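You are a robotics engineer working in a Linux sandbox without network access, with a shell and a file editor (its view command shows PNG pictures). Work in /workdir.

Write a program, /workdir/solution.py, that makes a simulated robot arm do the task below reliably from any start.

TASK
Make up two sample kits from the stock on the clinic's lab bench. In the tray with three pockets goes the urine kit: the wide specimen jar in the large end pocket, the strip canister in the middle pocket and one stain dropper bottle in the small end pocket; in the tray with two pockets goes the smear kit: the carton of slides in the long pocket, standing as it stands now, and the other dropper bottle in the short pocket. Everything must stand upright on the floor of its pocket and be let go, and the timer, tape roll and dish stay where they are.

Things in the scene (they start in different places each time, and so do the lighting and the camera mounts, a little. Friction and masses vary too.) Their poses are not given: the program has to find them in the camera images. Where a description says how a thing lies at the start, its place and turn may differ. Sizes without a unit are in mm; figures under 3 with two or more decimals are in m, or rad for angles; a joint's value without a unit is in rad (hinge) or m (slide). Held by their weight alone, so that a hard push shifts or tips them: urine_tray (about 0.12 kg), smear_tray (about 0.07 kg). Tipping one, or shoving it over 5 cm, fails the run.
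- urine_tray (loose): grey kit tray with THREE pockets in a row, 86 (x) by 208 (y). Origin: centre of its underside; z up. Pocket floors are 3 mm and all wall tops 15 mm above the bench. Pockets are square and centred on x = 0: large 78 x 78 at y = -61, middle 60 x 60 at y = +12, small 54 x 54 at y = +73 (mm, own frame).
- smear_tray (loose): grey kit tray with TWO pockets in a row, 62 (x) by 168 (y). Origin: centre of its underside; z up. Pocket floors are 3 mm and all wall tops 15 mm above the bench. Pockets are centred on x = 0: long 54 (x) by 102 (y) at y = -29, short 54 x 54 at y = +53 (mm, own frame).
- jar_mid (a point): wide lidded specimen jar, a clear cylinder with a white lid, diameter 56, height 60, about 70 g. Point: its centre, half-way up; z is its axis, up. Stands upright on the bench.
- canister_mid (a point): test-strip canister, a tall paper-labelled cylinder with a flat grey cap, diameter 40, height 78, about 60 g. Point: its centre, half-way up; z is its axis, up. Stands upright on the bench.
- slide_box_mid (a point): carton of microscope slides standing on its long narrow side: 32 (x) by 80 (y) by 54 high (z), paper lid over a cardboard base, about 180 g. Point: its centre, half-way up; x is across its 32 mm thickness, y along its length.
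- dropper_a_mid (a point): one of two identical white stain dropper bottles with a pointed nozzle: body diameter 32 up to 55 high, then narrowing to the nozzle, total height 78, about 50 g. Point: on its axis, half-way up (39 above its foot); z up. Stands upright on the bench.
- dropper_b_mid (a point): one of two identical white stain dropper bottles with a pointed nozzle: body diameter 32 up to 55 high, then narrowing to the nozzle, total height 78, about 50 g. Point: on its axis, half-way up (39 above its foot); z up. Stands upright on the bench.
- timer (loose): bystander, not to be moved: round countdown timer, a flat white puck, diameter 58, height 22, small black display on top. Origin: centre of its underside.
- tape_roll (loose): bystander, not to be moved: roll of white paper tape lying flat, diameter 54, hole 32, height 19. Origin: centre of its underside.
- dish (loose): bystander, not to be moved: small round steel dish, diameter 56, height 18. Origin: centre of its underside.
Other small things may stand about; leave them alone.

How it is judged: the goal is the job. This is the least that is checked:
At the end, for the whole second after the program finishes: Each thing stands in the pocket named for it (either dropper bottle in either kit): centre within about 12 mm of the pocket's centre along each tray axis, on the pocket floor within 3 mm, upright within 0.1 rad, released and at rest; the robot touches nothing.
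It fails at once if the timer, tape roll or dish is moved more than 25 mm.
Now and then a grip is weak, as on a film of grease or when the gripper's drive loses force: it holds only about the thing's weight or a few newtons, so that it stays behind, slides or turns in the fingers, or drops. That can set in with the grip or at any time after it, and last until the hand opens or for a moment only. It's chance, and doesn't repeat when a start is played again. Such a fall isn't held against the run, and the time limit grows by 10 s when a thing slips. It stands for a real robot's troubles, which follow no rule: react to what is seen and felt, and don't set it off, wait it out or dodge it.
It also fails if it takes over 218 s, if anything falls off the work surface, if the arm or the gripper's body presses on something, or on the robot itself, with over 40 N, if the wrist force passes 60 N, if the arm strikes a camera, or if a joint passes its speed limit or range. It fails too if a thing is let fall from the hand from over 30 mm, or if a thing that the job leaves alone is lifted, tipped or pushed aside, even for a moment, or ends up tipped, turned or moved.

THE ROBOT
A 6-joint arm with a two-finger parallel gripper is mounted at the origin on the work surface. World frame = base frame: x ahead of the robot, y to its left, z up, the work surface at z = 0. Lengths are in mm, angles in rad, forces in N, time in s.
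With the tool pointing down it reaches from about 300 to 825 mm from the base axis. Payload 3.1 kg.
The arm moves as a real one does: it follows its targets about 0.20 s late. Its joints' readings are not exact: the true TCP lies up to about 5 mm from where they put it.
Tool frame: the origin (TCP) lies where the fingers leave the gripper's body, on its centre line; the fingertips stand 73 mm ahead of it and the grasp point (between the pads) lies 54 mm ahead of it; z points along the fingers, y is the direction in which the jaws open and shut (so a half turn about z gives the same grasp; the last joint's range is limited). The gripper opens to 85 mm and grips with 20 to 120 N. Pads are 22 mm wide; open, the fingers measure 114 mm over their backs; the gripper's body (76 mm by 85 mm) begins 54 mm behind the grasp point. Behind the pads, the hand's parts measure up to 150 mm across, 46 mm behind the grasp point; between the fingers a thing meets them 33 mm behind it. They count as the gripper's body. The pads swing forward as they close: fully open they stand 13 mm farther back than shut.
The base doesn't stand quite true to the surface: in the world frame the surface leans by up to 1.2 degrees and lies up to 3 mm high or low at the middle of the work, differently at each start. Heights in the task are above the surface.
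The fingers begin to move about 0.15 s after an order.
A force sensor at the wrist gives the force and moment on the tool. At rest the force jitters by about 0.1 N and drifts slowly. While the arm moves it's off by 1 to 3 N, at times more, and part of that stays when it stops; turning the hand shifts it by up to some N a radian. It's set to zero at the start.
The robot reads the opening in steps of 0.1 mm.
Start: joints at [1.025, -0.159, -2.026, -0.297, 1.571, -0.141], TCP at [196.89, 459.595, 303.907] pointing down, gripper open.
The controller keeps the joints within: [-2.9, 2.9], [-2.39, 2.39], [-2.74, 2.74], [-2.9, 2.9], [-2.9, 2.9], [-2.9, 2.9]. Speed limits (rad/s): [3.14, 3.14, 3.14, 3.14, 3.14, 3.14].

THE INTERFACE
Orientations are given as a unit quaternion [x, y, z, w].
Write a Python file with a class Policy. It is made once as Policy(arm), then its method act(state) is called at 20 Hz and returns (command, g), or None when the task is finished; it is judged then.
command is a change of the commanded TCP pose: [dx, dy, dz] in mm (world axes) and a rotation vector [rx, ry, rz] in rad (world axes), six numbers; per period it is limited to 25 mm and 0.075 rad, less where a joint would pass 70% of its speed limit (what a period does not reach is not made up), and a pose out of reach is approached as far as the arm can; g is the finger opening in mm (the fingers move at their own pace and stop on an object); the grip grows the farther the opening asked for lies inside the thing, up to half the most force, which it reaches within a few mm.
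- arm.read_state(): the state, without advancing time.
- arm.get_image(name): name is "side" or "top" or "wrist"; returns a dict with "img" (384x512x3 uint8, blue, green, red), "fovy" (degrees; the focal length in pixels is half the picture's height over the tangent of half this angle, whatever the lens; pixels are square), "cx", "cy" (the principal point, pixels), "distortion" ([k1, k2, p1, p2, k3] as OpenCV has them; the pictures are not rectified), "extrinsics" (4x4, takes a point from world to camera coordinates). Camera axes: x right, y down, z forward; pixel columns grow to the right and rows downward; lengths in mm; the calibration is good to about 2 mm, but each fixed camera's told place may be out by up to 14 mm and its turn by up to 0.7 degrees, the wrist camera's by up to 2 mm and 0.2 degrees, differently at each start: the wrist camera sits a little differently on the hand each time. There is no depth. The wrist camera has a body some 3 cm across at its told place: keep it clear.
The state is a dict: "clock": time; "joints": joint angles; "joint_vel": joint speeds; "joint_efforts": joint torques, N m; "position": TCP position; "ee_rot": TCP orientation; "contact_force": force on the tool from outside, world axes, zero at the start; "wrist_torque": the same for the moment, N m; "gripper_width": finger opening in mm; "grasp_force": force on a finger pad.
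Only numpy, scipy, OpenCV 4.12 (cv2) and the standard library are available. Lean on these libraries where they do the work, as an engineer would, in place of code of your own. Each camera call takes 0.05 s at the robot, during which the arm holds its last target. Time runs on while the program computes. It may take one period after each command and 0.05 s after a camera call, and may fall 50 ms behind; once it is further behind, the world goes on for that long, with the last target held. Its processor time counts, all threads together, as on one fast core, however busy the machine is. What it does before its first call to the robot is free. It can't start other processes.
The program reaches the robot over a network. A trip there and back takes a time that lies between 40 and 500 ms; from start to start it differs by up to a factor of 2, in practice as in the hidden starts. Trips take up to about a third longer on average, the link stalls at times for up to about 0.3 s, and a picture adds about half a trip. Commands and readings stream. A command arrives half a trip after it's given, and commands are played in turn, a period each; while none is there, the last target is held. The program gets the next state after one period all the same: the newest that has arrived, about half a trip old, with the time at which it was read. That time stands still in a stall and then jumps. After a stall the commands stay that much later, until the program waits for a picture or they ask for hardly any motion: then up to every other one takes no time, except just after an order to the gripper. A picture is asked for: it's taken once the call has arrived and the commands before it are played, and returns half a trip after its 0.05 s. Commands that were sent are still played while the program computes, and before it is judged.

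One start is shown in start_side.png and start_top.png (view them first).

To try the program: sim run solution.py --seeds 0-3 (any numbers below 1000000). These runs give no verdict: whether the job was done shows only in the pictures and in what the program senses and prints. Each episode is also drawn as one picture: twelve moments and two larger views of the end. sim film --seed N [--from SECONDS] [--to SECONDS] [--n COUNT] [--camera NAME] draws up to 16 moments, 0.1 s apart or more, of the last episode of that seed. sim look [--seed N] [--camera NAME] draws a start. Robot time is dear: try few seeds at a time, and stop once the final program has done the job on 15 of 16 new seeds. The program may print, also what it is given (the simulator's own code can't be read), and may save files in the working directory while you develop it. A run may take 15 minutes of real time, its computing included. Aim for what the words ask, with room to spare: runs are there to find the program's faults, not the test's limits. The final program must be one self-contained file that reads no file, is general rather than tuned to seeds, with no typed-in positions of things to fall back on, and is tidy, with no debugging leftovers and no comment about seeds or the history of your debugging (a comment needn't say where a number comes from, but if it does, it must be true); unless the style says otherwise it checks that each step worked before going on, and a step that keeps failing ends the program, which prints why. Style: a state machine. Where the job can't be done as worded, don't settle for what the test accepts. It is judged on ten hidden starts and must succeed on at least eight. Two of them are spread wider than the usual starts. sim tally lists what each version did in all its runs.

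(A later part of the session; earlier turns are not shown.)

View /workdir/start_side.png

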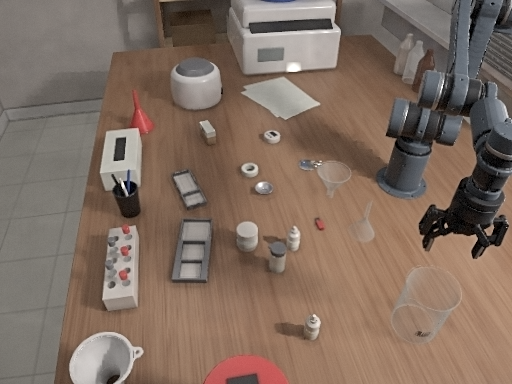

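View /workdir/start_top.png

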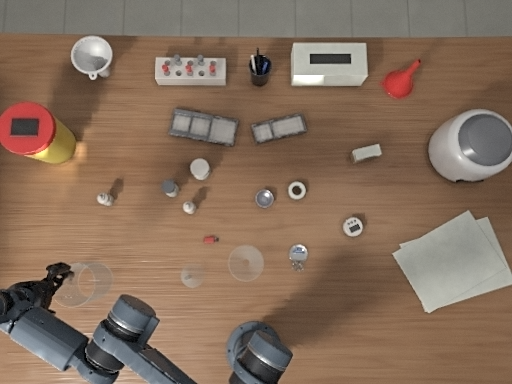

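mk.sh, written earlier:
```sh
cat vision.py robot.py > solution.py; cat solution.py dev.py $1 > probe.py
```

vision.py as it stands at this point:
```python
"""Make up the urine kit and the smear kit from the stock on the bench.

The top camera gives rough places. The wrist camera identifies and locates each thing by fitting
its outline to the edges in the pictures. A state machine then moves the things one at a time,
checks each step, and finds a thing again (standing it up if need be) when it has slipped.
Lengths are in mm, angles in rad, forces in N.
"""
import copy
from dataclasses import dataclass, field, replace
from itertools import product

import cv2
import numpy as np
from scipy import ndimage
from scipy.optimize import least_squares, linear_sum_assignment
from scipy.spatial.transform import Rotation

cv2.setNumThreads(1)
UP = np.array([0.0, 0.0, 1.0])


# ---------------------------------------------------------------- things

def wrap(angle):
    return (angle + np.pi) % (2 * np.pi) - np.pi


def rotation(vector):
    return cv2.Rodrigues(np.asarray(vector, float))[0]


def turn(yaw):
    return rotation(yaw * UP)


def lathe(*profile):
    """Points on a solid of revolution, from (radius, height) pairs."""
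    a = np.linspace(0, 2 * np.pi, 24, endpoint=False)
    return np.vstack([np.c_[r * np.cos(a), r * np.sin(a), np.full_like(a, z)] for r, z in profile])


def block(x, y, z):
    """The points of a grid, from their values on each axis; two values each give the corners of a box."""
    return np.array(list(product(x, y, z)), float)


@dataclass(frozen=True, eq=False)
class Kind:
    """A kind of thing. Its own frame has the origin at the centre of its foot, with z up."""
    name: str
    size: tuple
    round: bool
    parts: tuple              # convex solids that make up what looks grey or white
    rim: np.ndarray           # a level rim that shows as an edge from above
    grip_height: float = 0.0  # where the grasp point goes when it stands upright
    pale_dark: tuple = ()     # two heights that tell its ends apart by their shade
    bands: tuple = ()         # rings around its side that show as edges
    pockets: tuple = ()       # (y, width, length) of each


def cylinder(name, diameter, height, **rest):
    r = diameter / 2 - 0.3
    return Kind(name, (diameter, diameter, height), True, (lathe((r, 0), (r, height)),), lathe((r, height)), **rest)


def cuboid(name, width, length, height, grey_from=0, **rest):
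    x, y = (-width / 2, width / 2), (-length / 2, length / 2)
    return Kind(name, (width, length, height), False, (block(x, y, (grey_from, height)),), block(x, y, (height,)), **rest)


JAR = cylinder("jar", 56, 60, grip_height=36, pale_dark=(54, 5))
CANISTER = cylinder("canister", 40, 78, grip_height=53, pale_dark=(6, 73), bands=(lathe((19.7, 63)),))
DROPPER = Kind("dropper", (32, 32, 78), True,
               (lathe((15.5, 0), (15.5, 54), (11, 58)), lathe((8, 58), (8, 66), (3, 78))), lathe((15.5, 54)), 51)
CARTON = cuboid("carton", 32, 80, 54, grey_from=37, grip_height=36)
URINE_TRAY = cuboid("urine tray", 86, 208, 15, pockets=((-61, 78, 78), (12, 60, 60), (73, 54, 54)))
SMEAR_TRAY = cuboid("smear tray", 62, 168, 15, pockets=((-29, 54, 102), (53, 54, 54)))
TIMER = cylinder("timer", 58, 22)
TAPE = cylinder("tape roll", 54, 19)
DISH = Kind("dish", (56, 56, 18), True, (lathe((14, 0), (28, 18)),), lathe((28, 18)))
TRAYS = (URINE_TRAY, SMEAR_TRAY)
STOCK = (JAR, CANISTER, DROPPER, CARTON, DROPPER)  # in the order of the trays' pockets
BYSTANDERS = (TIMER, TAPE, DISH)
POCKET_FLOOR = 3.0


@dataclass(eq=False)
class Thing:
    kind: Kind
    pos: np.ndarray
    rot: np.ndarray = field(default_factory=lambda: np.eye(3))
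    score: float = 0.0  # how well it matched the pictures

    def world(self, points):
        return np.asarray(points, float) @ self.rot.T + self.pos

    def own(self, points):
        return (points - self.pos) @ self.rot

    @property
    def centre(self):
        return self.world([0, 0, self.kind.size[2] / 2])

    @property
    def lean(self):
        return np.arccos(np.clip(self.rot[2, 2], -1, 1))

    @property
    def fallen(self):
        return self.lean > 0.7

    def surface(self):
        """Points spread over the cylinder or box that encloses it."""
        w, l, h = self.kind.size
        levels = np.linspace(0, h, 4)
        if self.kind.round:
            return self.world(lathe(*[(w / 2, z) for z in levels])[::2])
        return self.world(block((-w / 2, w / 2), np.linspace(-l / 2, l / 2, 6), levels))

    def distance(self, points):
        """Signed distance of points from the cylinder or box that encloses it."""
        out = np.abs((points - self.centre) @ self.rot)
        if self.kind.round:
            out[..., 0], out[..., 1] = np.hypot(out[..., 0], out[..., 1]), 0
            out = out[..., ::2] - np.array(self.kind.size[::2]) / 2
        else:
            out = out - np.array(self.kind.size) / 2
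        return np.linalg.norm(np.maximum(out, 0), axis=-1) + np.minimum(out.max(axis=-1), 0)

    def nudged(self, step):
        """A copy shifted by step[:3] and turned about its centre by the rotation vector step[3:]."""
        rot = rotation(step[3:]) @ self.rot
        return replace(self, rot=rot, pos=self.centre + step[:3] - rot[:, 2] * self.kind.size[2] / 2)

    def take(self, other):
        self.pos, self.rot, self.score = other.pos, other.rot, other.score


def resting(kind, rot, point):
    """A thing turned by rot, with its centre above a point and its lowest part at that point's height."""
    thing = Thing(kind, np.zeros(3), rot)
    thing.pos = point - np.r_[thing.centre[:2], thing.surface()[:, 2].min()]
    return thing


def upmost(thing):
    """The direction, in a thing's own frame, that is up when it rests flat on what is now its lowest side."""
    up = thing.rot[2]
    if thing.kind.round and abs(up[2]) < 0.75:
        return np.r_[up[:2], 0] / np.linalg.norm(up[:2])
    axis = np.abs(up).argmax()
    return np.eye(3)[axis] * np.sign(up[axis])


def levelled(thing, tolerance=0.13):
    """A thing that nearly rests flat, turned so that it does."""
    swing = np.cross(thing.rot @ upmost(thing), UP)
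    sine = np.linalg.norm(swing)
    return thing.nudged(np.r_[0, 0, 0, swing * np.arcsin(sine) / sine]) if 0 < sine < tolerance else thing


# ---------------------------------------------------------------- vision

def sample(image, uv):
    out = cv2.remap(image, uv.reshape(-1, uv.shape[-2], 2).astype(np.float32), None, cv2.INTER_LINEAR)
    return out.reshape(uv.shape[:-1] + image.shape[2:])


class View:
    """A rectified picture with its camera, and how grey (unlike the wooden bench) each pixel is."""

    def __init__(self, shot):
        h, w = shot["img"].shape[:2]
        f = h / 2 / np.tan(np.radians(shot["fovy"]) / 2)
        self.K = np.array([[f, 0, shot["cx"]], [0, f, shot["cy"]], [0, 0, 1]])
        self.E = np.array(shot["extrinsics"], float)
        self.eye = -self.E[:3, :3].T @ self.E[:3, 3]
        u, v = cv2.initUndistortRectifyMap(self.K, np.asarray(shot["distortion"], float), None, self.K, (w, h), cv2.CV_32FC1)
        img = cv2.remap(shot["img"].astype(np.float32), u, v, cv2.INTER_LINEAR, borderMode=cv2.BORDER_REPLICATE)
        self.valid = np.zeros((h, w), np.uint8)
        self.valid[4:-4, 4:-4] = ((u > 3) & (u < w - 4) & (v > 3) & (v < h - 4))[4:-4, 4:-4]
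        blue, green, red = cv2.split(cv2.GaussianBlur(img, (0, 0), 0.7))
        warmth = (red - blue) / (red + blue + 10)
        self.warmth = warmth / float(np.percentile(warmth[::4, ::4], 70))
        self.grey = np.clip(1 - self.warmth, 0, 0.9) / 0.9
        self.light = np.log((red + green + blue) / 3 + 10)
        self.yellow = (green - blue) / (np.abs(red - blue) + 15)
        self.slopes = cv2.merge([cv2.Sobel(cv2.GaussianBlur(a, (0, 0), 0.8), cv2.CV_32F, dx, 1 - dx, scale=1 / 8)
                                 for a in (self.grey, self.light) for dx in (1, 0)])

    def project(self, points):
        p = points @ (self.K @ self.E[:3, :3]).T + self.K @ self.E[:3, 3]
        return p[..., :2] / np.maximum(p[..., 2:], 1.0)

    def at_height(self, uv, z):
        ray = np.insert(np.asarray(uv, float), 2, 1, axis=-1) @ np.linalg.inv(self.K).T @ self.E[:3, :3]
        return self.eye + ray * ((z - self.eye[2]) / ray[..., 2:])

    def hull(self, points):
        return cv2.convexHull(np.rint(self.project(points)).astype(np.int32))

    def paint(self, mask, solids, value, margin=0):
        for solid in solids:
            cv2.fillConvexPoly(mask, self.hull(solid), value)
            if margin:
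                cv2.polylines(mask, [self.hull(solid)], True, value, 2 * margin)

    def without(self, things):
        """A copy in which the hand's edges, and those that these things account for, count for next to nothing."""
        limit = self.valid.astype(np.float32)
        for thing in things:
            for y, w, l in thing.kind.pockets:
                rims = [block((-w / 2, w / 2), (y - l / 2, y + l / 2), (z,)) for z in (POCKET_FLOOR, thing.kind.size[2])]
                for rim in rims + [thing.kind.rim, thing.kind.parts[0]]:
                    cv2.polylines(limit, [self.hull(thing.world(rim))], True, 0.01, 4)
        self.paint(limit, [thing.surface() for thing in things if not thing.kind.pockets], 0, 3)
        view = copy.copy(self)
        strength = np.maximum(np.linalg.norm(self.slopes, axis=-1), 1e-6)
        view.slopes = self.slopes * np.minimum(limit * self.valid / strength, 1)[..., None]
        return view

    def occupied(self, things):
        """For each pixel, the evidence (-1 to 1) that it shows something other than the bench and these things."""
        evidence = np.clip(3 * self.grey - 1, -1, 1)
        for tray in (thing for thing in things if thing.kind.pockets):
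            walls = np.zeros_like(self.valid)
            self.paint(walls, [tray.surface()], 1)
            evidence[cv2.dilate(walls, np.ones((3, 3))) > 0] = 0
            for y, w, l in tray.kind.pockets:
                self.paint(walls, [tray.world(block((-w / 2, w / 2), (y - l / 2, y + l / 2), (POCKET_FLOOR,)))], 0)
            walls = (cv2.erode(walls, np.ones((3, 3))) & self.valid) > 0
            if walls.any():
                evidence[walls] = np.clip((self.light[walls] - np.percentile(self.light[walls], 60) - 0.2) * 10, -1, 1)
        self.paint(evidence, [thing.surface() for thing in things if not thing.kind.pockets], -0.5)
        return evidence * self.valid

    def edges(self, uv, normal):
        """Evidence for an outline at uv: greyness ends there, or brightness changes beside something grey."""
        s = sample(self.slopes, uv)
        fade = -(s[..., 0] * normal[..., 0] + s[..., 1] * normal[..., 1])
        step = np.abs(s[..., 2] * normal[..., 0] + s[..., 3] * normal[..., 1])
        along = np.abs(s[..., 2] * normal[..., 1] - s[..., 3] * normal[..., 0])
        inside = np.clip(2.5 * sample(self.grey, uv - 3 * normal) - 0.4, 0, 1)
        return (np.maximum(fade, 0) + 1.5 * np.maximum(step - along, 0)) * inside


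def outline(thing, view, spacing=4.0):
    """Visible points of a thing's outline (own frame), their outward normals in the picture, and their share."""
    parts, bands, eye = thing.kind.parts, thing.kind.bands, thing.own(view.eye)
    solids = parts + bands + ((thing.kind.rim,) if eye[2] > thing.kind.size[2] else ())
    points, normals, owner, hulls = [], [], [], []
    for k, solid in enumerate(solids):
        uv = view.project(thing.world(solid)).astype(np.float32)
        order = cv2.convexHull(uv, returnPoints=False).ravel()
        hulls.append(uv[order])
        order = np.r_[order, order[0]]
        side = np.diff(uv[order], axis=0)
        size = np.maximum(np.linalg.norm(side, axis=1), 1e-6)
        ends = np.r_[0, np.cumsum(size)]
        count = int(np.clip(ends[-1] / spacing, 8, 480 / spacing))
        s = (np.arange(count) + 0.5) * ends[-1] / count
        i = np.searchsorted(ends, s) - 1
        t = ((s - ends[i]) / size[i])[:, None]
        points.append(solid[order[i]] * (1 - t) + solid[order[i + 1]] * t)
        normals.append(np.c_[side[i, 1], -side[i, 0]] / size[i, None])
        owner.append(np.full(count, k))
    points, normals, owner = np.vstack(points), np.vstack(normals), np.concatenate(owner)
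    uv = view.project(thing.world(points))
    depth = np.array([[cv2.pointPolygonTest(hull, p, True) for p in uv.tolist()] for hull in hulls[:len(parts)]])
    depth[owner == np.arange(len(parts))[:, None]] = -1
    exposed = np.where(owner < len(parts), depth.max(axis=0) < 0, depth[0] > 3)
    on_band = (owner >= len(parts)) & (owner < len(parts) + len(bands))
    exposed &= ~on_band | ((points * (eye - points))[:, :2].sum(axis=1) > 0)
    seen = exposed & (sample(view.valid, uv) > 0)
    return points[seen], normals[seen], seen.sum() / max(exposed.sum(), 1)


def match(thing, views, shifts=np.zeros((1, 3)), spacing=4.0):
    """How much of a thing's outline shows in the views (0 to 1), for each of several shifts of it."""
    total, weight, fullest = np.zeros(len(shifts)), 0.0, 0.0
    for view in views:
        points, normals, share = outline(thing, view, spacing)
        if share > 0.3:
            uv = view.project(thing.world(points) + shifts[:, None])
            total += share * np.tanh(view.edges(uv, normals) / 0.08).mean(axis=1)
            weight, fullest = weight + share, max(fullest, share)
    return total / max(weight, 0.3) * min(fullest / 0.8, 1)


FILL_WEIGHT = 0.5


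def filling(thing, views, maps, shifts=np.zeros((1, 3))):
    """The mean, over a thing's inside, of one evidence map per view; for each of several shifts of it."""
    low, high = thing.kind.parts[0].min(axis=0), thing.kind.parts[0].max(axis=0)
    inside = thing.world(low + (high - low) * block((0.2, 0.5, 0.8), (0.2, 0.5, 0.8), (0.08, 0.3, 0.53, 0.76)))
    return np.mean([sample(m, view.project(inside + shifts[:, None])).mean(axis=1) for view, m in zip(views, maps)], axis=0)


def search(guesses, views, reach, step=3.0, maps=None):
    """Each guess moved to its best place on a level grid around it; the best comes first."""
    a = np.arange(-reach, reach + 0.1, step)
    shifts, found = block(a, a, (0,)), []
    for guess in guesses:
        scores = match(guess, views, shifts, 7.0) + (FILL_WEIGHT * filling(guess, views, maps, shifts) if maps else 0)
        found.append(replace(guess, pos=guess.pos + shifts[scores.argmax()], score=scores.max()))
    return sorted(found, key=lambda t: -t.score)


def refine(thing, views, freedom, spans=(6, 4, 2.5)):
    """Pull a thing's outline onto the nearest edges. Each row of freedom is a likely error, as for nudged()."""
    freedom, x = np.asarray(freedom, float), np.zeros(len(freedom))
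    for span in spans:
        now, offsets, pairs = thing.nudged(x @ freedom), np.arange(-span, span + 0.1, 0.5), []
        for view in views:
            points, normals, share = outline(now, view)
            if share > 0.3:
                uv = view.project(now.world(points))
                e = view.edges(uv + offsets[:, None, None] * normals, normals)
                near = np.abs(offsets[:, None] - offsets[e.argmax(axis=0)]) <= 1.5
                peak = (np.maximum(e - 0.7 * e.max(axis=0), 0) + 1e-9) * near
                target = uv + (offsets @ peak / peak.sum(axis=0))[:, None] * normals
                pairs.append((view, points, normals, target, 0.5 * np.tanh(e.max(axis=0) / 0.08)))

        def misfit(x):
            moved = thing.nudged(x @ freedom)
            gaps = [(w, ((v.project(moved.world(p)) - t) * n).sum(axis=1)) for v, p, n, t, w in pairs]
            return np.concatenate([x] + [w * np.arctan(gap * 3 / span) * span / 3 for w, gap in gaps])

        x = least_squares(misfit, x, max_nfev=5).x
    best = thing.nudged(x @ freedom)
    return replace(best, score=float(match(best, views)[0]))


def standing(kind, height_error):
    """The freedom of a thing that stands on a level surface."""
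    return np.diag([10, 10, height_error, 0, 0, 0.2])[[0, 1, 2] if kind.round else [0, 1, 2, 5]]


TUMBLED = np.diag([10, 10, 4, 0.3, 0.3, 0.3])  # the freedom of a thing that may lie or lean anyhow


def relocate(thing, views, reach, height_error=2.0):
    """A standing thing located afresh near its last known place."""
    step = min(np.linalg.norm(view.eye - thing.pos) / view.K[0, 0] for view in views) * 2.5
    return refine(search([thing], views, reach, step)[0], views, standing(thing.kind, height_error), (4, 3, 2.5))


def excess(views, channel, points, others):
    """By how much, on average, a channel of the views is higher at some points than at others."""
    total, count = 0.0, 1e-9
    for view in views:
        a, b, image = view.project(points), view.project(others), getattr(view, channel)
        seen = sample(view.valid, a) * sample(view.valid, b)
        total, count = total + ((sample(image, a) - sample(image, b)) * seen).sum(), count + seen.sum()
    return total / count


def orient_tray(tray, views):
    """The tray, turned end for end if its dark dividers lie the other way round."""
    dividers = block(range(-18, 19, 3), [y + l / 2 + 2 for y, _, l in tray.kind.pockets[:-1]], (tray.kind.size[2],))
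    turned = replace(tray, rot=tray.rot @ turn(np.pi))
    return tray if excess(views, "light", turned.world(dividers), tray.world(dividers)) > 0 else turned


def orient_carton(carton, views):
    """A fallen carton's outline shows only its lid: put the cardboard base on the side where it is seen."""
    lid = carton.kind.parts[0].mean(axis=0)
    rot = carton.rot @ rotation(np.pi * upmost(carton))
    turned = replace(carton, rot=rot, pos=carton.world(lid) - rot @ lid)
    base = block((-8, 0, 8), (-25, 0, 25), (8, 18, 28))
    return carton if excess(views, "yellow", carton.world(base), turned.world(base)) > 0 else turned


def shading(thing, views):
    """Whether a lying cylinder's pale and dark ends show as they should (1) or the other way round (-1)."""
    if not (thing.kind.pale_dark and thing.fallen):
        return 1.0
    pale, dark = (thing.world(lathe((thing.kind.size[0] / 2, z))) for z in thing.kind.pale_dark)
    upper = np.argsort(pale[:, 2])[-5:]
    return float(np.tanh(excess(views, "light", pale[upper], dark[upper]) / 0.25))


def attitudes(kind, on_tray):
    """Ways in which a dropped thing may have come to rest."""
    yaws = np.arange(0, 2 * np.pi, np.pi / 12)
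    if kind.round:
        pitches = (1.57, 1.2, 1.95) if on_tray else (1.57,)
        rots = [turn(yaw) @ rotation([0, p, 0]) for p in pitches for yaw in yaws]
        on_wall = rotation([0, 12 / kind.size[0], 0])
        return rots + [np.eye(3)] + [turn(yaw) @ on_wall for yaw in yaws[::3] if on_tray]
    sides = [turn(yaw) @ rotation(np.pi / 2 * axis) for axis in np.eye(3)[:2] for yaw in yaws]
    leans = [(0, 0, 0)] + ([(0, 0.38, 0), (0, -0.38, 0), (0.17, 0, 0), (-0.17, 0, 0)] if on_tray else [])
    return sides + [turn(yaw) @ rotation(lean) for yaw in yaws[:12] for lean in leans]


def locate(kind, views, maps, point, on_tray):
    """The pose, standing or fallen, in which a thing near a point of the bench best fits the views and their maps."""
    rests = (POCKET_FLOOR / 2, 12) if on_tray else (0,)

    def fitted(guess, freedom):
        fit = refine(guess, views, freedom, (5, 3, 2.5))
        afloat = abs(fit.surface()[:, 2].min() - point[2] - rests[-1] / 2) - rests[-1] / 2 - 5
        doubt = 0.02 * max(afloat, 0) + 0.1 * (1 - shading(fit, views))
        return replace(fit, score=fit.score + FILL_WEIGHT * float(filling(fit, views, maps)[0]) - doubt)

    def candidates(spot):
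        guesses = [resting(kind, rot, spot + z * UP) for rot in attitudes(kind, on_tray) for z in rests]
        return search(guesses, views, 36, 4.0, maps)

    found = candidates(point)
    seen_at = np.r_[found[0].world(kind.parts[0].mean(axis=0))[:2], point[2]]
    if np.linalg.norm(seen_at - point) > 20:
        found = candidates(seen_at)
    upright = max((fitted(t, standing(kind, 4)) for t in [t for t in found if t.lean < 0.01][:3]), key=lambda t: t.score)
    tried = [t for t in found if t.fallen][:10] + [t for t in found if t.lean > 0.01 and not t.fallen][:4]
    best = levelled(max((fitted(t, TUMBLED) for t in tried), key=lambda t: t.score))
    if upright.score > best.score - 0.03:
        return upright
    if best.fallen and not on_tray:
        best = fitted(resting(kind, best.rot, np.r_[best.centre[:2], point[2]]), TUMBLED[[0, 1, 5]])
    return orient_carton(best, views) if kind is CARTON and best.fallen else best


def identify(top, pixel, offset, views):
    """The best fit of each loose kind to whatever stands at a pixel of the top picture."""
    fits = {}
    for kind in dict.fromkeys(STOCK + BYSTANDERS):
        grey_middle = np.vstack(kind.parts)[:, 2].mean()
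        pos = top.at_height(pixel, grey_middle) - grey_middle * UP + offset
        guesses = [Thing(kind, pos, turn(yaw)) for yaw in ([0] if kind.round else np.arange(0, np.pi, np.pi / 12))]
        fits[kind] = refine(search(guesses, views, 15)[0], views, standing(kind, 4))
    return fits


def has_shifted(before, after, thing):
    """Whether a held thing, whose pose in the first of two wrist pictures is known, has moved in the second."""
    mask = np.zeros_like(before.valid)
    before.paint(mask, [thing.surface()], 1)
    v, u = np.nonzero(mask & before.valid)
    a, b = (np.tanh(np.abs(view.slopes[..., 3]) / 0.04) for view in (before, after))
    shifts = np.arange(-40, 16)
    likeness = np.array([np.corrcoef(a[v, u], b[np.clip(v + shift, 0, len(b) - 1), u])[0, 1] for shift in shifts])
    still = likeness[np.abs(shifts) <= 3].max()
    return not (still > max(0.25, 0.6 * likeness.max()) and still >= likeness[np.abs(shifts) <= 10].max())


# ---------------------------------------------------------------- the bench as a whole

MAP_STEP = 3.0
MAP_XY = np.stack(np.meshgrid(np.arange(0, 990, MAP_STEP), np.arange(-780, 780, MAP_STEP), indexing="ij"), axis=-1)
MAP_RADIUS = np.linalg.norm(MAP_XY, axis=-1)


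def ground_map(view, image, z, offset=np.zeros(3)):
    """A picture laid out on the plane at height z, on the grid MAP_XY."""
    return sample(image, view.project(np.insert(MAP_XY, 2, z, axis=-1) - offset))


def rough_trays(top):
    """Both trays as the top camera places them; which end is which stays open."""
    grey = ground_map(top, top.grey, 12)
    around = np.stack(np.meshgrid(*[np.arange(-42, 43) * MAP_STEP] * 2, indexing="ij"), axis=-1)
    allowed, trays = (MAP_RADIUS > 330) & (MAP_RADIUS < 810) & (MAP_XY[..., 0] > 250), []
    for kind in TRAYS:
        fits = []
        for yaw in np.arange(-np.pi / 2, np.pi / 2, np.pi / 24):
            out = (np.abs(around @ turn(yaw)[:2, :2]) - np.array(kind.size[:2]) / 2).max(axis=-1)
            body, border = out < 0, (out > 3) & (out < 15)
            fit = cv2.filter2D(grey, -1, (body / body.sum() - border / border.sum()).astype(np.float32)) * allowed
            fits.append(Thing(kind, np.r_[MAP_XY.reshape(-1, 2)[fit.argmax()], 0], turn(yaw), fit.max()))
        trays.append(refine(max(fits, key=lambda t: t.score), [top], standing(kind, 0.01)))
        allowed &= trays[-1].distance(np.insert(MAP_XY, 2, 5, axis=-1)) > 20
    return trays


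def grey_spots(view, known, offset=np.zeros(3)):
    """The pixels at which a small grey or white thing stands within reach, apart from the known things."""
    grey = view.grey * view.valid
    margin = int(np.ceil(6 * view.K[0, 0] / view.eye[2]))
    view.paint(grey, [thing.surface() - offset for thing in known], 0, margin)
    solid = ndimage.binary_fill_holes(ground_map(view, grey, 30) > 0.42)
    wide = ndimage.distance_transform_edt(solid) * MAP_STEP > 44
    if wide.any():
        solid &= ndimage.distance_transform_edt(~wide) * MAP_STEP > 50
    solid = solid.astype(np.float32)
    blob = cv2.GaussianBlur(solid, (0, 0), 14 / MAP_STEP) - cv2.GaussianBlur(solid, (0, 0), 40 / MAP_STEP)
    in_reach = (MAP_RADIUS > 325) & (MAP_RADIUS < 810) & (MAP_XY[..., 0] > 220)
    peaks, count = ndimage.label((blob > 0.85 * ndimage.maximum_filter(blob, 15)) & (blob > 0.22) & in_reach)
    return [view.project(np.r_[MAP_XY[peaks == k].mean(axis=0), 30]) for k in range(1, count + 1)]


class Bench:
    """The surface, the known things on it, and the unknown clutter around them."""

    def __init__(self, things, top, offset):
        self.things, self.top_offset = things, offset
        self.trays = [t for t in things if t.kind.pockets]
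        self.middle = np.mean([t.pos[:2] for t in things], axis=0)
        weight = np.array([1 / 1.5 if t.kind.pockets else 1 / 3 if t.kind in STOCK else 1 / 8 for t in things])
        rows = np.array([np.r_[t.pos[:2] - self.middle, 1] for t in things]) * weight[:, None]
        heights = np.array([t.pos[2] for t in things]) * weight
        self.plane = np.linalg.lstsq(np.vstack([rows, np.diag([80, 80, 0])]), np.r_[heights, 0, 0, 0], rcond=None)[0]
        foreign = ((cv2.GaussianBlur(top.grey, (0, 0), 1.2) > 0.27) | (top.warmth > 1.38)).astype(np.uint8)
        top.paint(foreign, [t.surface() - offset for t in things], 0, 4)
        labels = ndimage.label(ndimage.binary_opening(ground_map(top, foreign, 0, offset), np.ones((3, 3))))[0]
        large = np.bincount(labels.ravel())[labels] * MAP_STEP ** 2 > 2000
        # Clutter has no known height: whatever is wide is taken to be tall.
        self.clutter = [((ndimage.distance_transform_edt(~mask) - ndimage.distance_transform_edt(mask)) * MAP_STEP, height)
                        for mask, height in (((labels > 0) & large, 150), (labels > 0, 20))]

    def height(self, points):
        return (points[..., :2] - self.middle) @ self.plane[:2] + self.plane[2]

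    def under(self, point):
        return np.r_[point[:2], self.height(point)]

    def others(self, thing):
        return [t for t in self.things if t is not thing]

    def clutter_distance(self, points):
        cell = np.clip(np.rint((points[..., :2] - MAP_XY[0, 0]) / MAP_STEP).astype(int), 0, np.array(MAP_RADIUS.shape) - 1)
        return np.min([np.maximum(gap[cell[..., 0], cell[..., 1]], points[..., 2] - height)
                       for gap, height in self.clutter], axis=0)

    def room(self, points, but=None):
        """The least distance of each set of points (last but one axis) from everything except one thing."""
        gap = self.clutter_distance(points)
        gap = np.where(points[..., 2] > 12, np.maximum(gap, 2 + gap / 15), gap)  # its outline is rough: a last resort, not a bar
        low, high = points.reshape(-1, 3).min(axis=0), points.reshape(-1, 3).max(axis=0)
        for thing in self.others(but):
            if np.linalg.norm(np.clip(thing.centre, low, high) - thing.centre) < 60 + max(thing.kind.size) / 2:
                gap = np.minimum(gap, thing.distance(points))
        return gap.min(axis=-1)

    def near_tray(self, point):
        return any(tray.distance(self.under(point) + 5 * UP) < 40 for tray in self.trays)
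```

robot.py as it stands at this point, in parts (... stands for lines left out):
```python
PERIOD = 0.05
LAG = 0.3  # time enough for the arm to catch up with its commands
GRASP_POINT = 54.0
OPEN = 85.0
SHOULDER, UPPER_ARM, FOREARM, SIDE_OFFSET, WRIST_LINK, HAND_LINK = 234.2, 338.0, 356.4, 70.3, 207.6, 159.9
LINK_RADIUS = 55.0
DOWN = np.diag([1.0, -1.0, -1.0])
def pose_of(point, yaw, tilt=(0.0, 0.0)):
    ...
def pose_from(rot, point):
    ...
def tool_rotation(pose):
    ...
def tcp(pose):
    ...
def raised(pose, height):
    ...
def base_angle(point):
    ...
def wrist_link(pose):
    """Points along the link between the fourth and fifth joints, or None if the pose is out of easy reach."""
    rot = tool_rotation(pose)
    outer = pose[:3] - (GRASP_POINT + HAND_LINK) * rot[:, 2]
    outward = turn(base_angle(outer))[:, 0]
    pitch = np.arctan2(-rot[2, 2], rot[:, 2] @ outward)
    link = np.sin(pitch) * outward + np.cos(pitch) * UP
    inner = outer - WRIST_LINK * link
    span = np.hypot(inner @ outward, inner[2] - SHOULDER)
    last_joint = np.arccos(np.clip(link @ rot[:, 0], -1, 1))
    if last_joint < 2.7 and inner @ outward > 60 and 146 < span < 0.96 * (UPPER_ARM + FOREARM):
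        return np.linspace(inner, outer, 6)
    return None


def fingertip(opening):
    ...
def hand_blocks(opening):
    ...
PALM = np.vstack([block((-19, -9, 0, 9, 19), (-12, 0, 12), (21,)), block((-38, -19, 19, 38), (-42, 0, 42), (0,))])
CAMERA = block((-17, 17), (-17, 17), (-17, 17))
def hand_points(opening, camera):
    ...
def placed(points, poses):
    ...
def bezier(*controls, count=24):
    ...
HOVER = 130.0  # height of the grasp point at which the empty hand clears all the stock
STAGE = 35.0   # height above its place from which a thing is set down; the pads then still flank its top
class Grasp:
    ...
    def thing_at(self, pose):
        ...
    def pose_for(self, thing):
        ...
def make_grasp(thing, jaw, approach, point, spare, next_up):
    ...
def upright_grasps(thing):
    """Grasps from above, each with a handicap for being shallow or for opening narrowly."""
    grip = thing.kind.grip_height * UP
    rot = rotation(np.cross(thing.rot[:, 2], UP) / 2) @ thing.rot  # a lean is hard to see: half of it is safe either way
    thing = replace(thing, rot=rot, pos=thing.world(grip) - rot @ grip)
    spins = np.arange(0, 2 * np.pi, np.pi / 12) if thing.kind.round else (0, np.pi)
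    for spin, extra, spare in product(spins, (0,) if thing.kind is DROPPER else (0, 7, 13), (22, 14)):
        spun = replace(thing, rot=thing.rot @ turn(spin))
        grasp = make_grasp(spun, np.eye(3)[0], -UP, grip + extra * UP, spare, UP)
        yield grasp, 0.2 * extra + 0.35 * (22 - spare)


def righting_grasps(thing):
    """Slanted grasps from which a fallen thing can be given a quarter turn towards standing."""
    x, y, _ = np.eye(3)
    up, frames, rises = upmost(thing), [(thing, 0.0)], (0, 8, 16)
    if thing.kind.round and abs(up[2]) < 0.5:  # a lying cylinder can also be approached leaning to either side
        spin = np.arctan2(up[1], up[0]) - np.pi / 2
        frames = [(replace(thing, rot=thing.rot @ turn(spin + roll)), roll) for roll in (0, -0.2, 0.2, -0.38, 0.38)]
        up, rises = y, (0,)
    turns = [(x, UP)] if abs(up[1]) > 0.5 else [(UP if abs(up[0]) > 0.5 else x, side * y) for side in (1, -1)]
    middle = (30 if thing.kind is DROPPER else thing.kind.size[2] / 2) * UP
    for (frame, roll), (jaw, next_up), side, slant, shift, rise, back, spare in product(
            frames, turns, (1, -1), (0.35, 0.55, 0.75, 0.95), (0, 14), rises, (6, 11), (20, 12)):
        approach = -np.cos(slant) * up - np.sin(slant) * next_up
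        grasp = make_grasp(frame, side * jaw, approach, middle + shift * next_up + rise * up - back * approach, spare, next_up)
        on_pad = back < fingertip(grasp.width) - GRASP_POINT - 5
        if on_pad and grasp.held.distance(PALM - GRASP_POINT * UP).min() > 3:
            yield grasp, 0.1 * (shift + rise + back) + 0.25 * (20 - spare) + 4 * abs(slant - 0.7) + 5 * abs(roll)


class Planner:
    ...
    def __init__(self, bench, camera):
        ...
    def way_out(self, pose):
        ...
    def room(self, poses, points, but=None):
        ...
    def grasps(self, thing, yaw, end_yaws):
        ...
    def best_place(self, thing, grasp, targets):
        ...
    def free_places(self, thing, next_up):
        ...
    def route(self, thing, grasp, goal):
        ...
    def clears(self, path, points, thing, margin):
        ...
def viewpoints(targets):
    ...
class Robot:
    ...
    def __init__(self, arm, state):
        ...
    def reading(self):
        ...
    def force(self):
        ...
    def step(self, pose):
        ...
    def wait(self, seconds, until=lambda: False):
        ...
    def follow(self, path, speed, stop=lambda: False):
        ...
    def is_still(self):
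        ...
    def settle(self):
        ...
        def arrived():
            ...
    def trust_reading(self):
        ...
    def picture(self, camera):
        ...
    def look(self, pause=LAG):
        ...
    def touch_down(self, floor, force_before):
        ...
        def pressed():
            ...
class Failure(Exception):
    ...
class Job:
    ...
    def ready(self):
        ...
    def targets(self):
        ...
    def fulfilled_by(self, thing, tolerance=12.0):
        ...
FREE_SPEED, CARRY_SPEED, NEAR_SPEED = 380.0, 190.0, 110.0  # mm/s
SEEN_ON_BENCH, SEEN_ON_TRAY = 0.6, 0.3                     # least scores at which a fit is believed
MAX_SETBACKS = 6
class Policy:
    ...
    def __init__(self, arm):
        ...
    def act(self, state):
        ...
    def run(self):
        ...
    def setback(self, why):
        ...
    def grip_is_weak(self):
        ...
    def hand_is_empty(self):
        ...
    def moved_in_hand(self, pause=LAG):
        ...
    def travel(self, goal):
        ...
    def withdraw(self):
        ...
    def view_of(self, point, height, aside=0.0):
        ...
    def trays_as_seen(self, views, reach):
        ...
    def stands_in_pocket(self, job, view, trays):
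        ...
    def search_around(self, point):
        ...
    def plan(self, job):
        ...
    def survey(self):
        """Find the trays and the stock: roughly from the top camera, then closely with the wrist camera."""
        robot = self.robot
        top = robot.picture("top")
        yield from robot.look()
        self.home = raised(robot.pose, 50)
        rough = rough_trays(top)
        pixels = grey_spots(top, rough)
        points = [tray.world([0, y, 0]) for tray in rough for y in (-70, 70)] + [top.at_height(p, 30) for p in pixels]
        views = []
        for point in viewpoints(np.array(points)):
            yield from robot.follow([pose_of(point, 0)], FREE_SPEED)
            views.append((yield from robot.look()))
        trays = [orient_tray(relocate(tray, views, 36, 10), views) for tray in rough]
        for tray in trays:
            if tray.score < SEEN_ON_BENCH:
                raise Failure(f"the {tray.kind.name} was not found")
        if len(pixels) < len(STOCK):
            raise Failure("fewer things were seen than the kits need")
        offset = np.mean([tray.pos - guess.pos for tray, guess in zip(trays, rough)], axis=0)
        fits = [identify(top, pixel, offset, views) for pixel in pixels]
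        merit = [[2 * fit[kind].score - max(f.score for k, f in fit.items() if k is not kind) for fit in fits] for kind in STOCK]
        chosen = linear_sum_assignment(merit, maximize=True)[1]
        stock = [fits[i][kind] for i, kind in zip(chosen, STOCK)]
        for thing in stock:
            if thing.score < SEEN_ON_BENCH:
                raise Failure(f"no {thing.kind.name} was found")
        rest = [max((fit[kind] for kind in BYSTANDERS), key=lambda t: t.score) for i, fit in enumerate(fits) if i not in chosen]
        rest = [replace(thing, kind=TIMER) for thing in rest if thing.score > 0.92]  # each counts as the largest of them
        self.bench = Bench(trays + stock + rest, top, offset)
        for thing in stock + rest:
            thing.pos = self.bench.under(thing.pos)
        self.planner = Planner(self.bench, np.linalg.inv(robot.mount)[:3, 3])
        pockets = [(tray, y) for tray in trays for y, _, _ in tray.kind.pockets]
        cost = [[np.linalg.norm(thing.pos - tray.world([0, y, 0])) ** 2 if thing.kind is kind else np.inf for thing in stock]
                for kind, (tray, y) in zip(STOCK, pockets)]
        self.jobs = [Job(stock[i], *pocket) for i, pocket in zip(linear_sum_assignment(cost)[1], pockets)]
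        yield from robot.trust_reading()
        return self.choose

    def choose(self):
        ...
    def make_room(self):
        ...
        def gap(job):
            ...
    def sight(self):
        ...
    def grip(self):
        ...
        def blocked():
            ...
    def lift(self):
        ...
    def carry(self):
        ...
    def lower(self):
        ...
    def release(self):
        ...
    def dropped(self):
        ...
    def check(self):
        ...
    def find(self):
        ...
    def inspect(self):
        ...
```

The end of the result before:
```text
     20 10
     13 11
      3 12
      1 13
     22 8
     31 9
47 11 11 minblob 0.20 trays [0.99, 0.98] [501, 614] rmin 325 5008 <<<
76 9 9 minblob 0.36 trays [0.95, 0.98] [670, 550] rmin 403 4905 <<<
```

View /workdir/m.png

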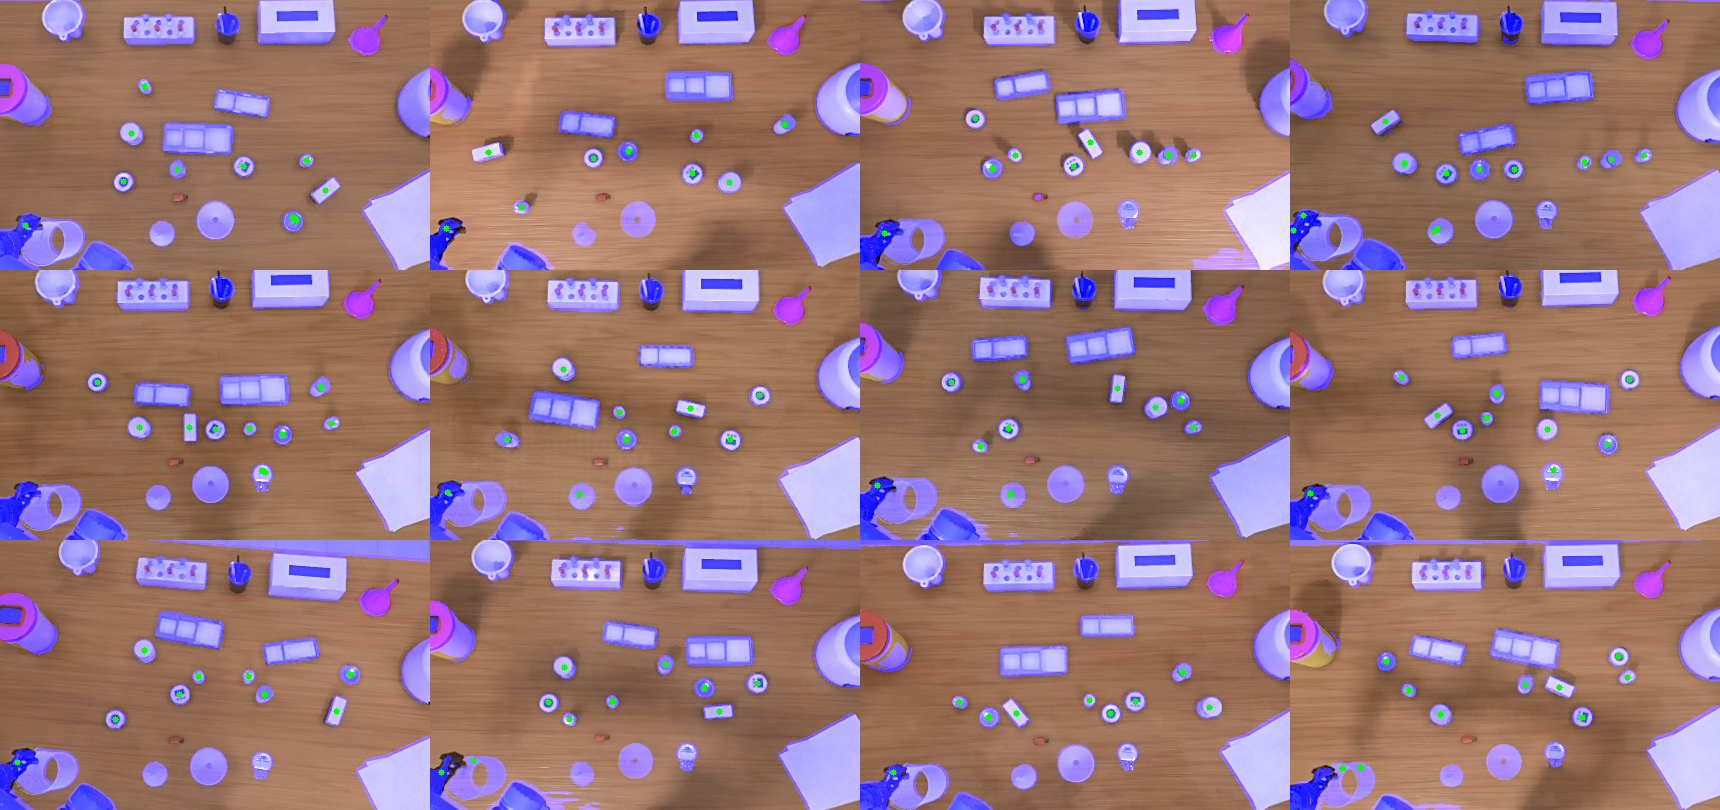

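```bash
cd /workdir; python3 - <<'E'
def sub(s,a,b):
    assert s.count(a)==1,(s.count(a),a); return s.replace(a,b)
s=open('vision.py').read()
a=s.index("    in_reach = (MAP_RADIUS > 325)"); b=s.index("class Bench:")
s=s[:a]+'''    peaks, count = ndimage.label((blob > 0.85 * ndimage.maximum_filter(blob, 15)) & (blob > 0.22))
    spots = [MAP_XY[peaks == k].mean(axis=0) for k in range(1, count + 1)]
    return [view.project(np.r_[spot, 30]) for spot in spots if 295 < np.linalg.norm(spot) < 810 and spot[0] > 200]


'''+s[b:]
s=sub(s,"        foreign = ((cv2.GaussianBlur(top.grey, (0, 0), 1.2) > 0.27) | (top.warmth > 1.38)).astype(np.uint8)\n",
"        coloured = (top.warmth > 1.38) | (np.abs(top.yellow - np.median(top.yellow)) > 0.2)\n        foreign = ((cv2.GaussianBlur(top.grey, (0, 0), 1.2) > 0.27) | coloured).astype(np.uint8)\n")
open('vision.py','w').write(s)
s=open('robot.py').read()
s=sub(s,"146 < span","143 < span")
a=s.index("    for spin, extra, spare in product(spins"); b=s.index("def righting_grasps")
s=s[:a]+'''    extras = (0,) if thing.kind is DROPPER else (0, 7, 13)
    slants = (0,) if np.linalg.norm(thing.pos[:2]) > 385 else (0, -0.3, 0.3)  # close to the base, upright is out of reach
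    for spin, extra, spare, slant in product(spins, extras, (22, 14), slants):
        spun, approach = replace(thing, rot=thing.rot @ turn(spin)), np.array([0, np.sin(slant), -np.cos(slant)])
        grasp = make_grasp(spun, np.eye(3)[0], approach, grip + extra * UP, spare, UP)
        yield grasp, 0.2 * extra + 0.35 * (22 - spare) + 10 * abs(slant)


'''+s[b:]
s=sub(s,"        pixels = grey_spots(top, rough)\n","        hand = top.project(robot.pose[:3])\n        pixels = [pixel for pixel in grey_spots(top, rough) if np.linalg.norm(pixel - hand) > 45]\n")
open('robot.py','w').write(s)
E
sh mk.sh; sim run probe.py --seeds 514,543
```

```text
seed 514: ran (120.17 s, 9.61 s of it while the program computed)
  peaks (forces smoothed over 0.04 s; joint_speed as a share of its limit): {'wrist_N': 22.77, 'joint_speed': 0.39}
  printed:
    survey 16.5 views 9 plane [ 7.92 -8.72 -1.31] uri [502.  76.  -2.] 0.98; sme [614. -65.   1.] 0.99; jar [514. 278.  -3.] 0.99; can [399. 135.  -3.] 0.94; dro [ 424. -252.    1.] 0.99; car [ 335. -301.    1.] 0.99; dro [666. 242.  -2.] 0.98; tim [ 246. -207.   -1.] 1.00; tim [370. 301.  -4.] 0.97; tim [412. -65.  -1.] 1.00
      30 check: sig car [-1.4 -0.  -1.7] 0.99 | sync [ 0.2 -0.3  0.5] | room 17 open 54 yaw -0.9 lift 42 len 376 | touch -1.0 | che car [-0.3 -1.2 -0.2] 0.80
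      43 check: sig dro [-2.1 -0.1  0.2] 0.97 | sync [-0.1  0.4 -0.4] | room 41 open 54 yaw -1.8 lift 40 len 330 | touch -0.0 | che dro [ 0.7  1.2 -0. ] 0.41
      55 check: sig dro [-1.9 -0.1 -0.2] 0.96 | sync [ 1.  -3.4  0.1] | room 41 open 54 yaw -1.6 lift 40 len 183 | touch -0.8 | che dro [-0.4  0.3 -0. ] 0.55
      67 check: sig can [-2.3 -0.9 -1.9] 0.90 | sync [-0.7  3.3  0. ] | room 25 open 62 yaw -1.6 lift 43 len 115 | touch -0.9 | che can [ 3.4  1.7 -0. ] 0.37
      81 check: sig jar [-1.9 -0.7 -2.6] 0.97 | sync [ 0.2 -1.2 -0.2] | room 29 open 78 yaw -1.6 lift 44 len 345 | touch -0.1 | che jar [ 2.3 -1.2 -0.1] 0.46
    82 s: the canister is no longer seen standing in its pocket
      82 inspect: ins jar [ 1.9  1.1 -0.1] 0.84 | ins can [ 3.4  1.6 -0. ] 0.29
          locate canister [503.87  88.55  -1.52] True -> [503.13  89.2   38.62] [0. 0. 1.] 0.34
      84 find: 
    88 s: the dropper is no longer seen standing in its pocket
      88 inspect: ins jar [ 2.   1.  -0.1] 0.83 | ins can [ 3.2  1.7 -0. ] 0.33 | ins dro [ 2.4  1.6 -0. ] 0.63 | ins car [-0.4  0.7 -0.1] 0.80 | ins dro [ 0.3  0.5 -0. ] 0.26
          locate dropper [624.03 -12.37   0.31] True -> [623.9  -11.91  42.47] [0. 0. 1.] 0.36
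      91 find: 
    94 s: the canister is no longer seen standing in its pocket
      94 inspect: ins car [-0.5  0.5 -0.1] 0.82 | ins dro [ 0.9  1.1 -0. ] 0.31 | ins jar [ 1.9  1.1 -0.1] 0.83 | ins can [ 1.5  0.9 -0. ] 0.29
          locate canister [503.71  89.14  -1.52] True -> [502.97  88.99  39.03] [0. 0. 1.] 0.34
      97 find: 
    100 s: the dropper is no longer seen standing in its pocket
      100 inspect: ins jar [ 2.   1.  -0.1] 0.83 | ins can [ 3.1  1.7 -0. ] 0.33 | ins dro [ 2.4  1.7 -0. ] 0.63 | ins car [-0.4  0.7 -0.1] 0.80 | ins dro [1.1 1.1 0. ] 0.27
          locate dropper [624.62 -11.42   0.31] True -> [623.95 -11.93  42.61] [0. 0. 1.] 0.35
      103 find: 
    106 s: the canister is no longer seen standing in its pocket
      106 inspect: ins car [-0.5  0.5 -0. ] 0.80 | ins dro [ 0.4  0.7 -0. ] 0.35 | ins jar [ 1.8  1.1 -0.1] 0.82 | ins can [ 2.5  1.7 -0. ] 0.30
          locate canister [503.66  89.16  -1.52] True -> [503.2   89.4   37.67] [0. 0. 1.] 0.35
      109 find: 
    113 s: the dropper is no longer seen standing in its pocket
      113 inspect: ins jar [ 2.   1.1 -0.1] 0.83 | ins can [ 3.7  1.8 -0. ] 0.32 | ins dro [ 2.4  1.7 -0. ] 0.63 | ins car [-0.4  0.7 -0.1] 0.80 | ins dro [ 4.4  2.4 -0. ] 0.29
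          locate dropper [624.1  -11.76   0.31] True -> [623.89 -11.93  42.55] [0. 0. 1.] 0.36
      115 find: 
      119 inspect: ins car [-0.5  0.5 -0. ] 0.81 | ins dro [ 0.6  0.8 -0. ] 0.33 | ins jar [ 1.9  1.3 -0.1] 0.83 | ins can [ 3.2  1.6 -0. ] 0.32 | ins dro [ 2.6  2.  -0. ] 0.61
    Both kits are made up.
    saved 1799224830407
seed 543: ran (99.61 s, 2.91 s of it while the program computed)
  peaks (forces smoothed over 0.04 s; joint_speed as a share of its limit): {'wrist_N': 25.32, 'joint_speed': 0.39}
  printed:
    survey 19.0 views 9 plane [ 5.71  5.56 -1.83] uri [ 671. -181.   -2.] 1.00; sme [549. 179.   0.] 0.97; jar [ 354. -254.   -4.] 0.95; can [ 526. -434.   -4.] 0.95; dro [ 500. -162.   -3.] 0.88; car [461. 472.   1.] 1.00; dro [293. 369.  -1.] 0.79; tim [ 386. -147.   -3.] 0.98; tim [439. 159.  -1.] 0.96; tim [458.  52.  -2.] 1.00
      35 check: sig jar [-0.1 -0.2 -2.7] 0.95 | sync [0.1 0.1 0.1] | room 29 open 78 yaw 1.6 lift 45 len 315 | touch -1.6 | che jar [ 1.5 -1.1 -0.2] 0.63
      48 check: sig dro [-0.8  0.1  0.3] 0.94 | sync [0.4 0.6 0.1] | room 41 open 54 yaw 1.6 lift 41 len 182 | touch 1.6 | che dro [ 2.4 -1.5 -0. ] 0.57
      64 check: sig can [ 1.1 -0.6 -2.2] 0.89 | sync [ 2.   2.2 -0.2] | room 42 open 62 yaw 1.6 lift 45 len 324 | touch -0.5 | che can [-0.1 -1.3 -0. ] 0.51
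      79 check: sig dro [-0.1 -0.6 -0.5] 0.89 | sync [-2.6 -2.9  0.1] | room 33 open 54 yaw 1.6 lift 41 len 297 | touch 1.0 | che dro [ 2.2 -0.  -0. ] 0.50
      94 check: sig car [ 0.1  0.5 -1.8] 0.98 | sync [0.2 0.  0.1] | room 31 open 54 yaw 1.8 lift 41 len 354 | touch -1.6 | che car [ 0.6 -0.8 -0.4] 0.85
      98 inspect: ins car [ 0.6 -0.1 -0. ] 0.79 | ins dro [ 2.3  0.6 -0. ] 0.41 | ins jar [ 1.4 -0.3 -0. ] 0.64 | ins can [ 0.2 -1.1 -0. ] 0.55 | ins dro [ 2.5 -0.8  0. ] 0.69
    Both kits are made up.
    saved 1799224801887
seed 514 drawn, picture: /workdir/pics/film_22_514.png
seed 543 drawn, picture: /workdir/pics/film_22_543.png
2 run
```

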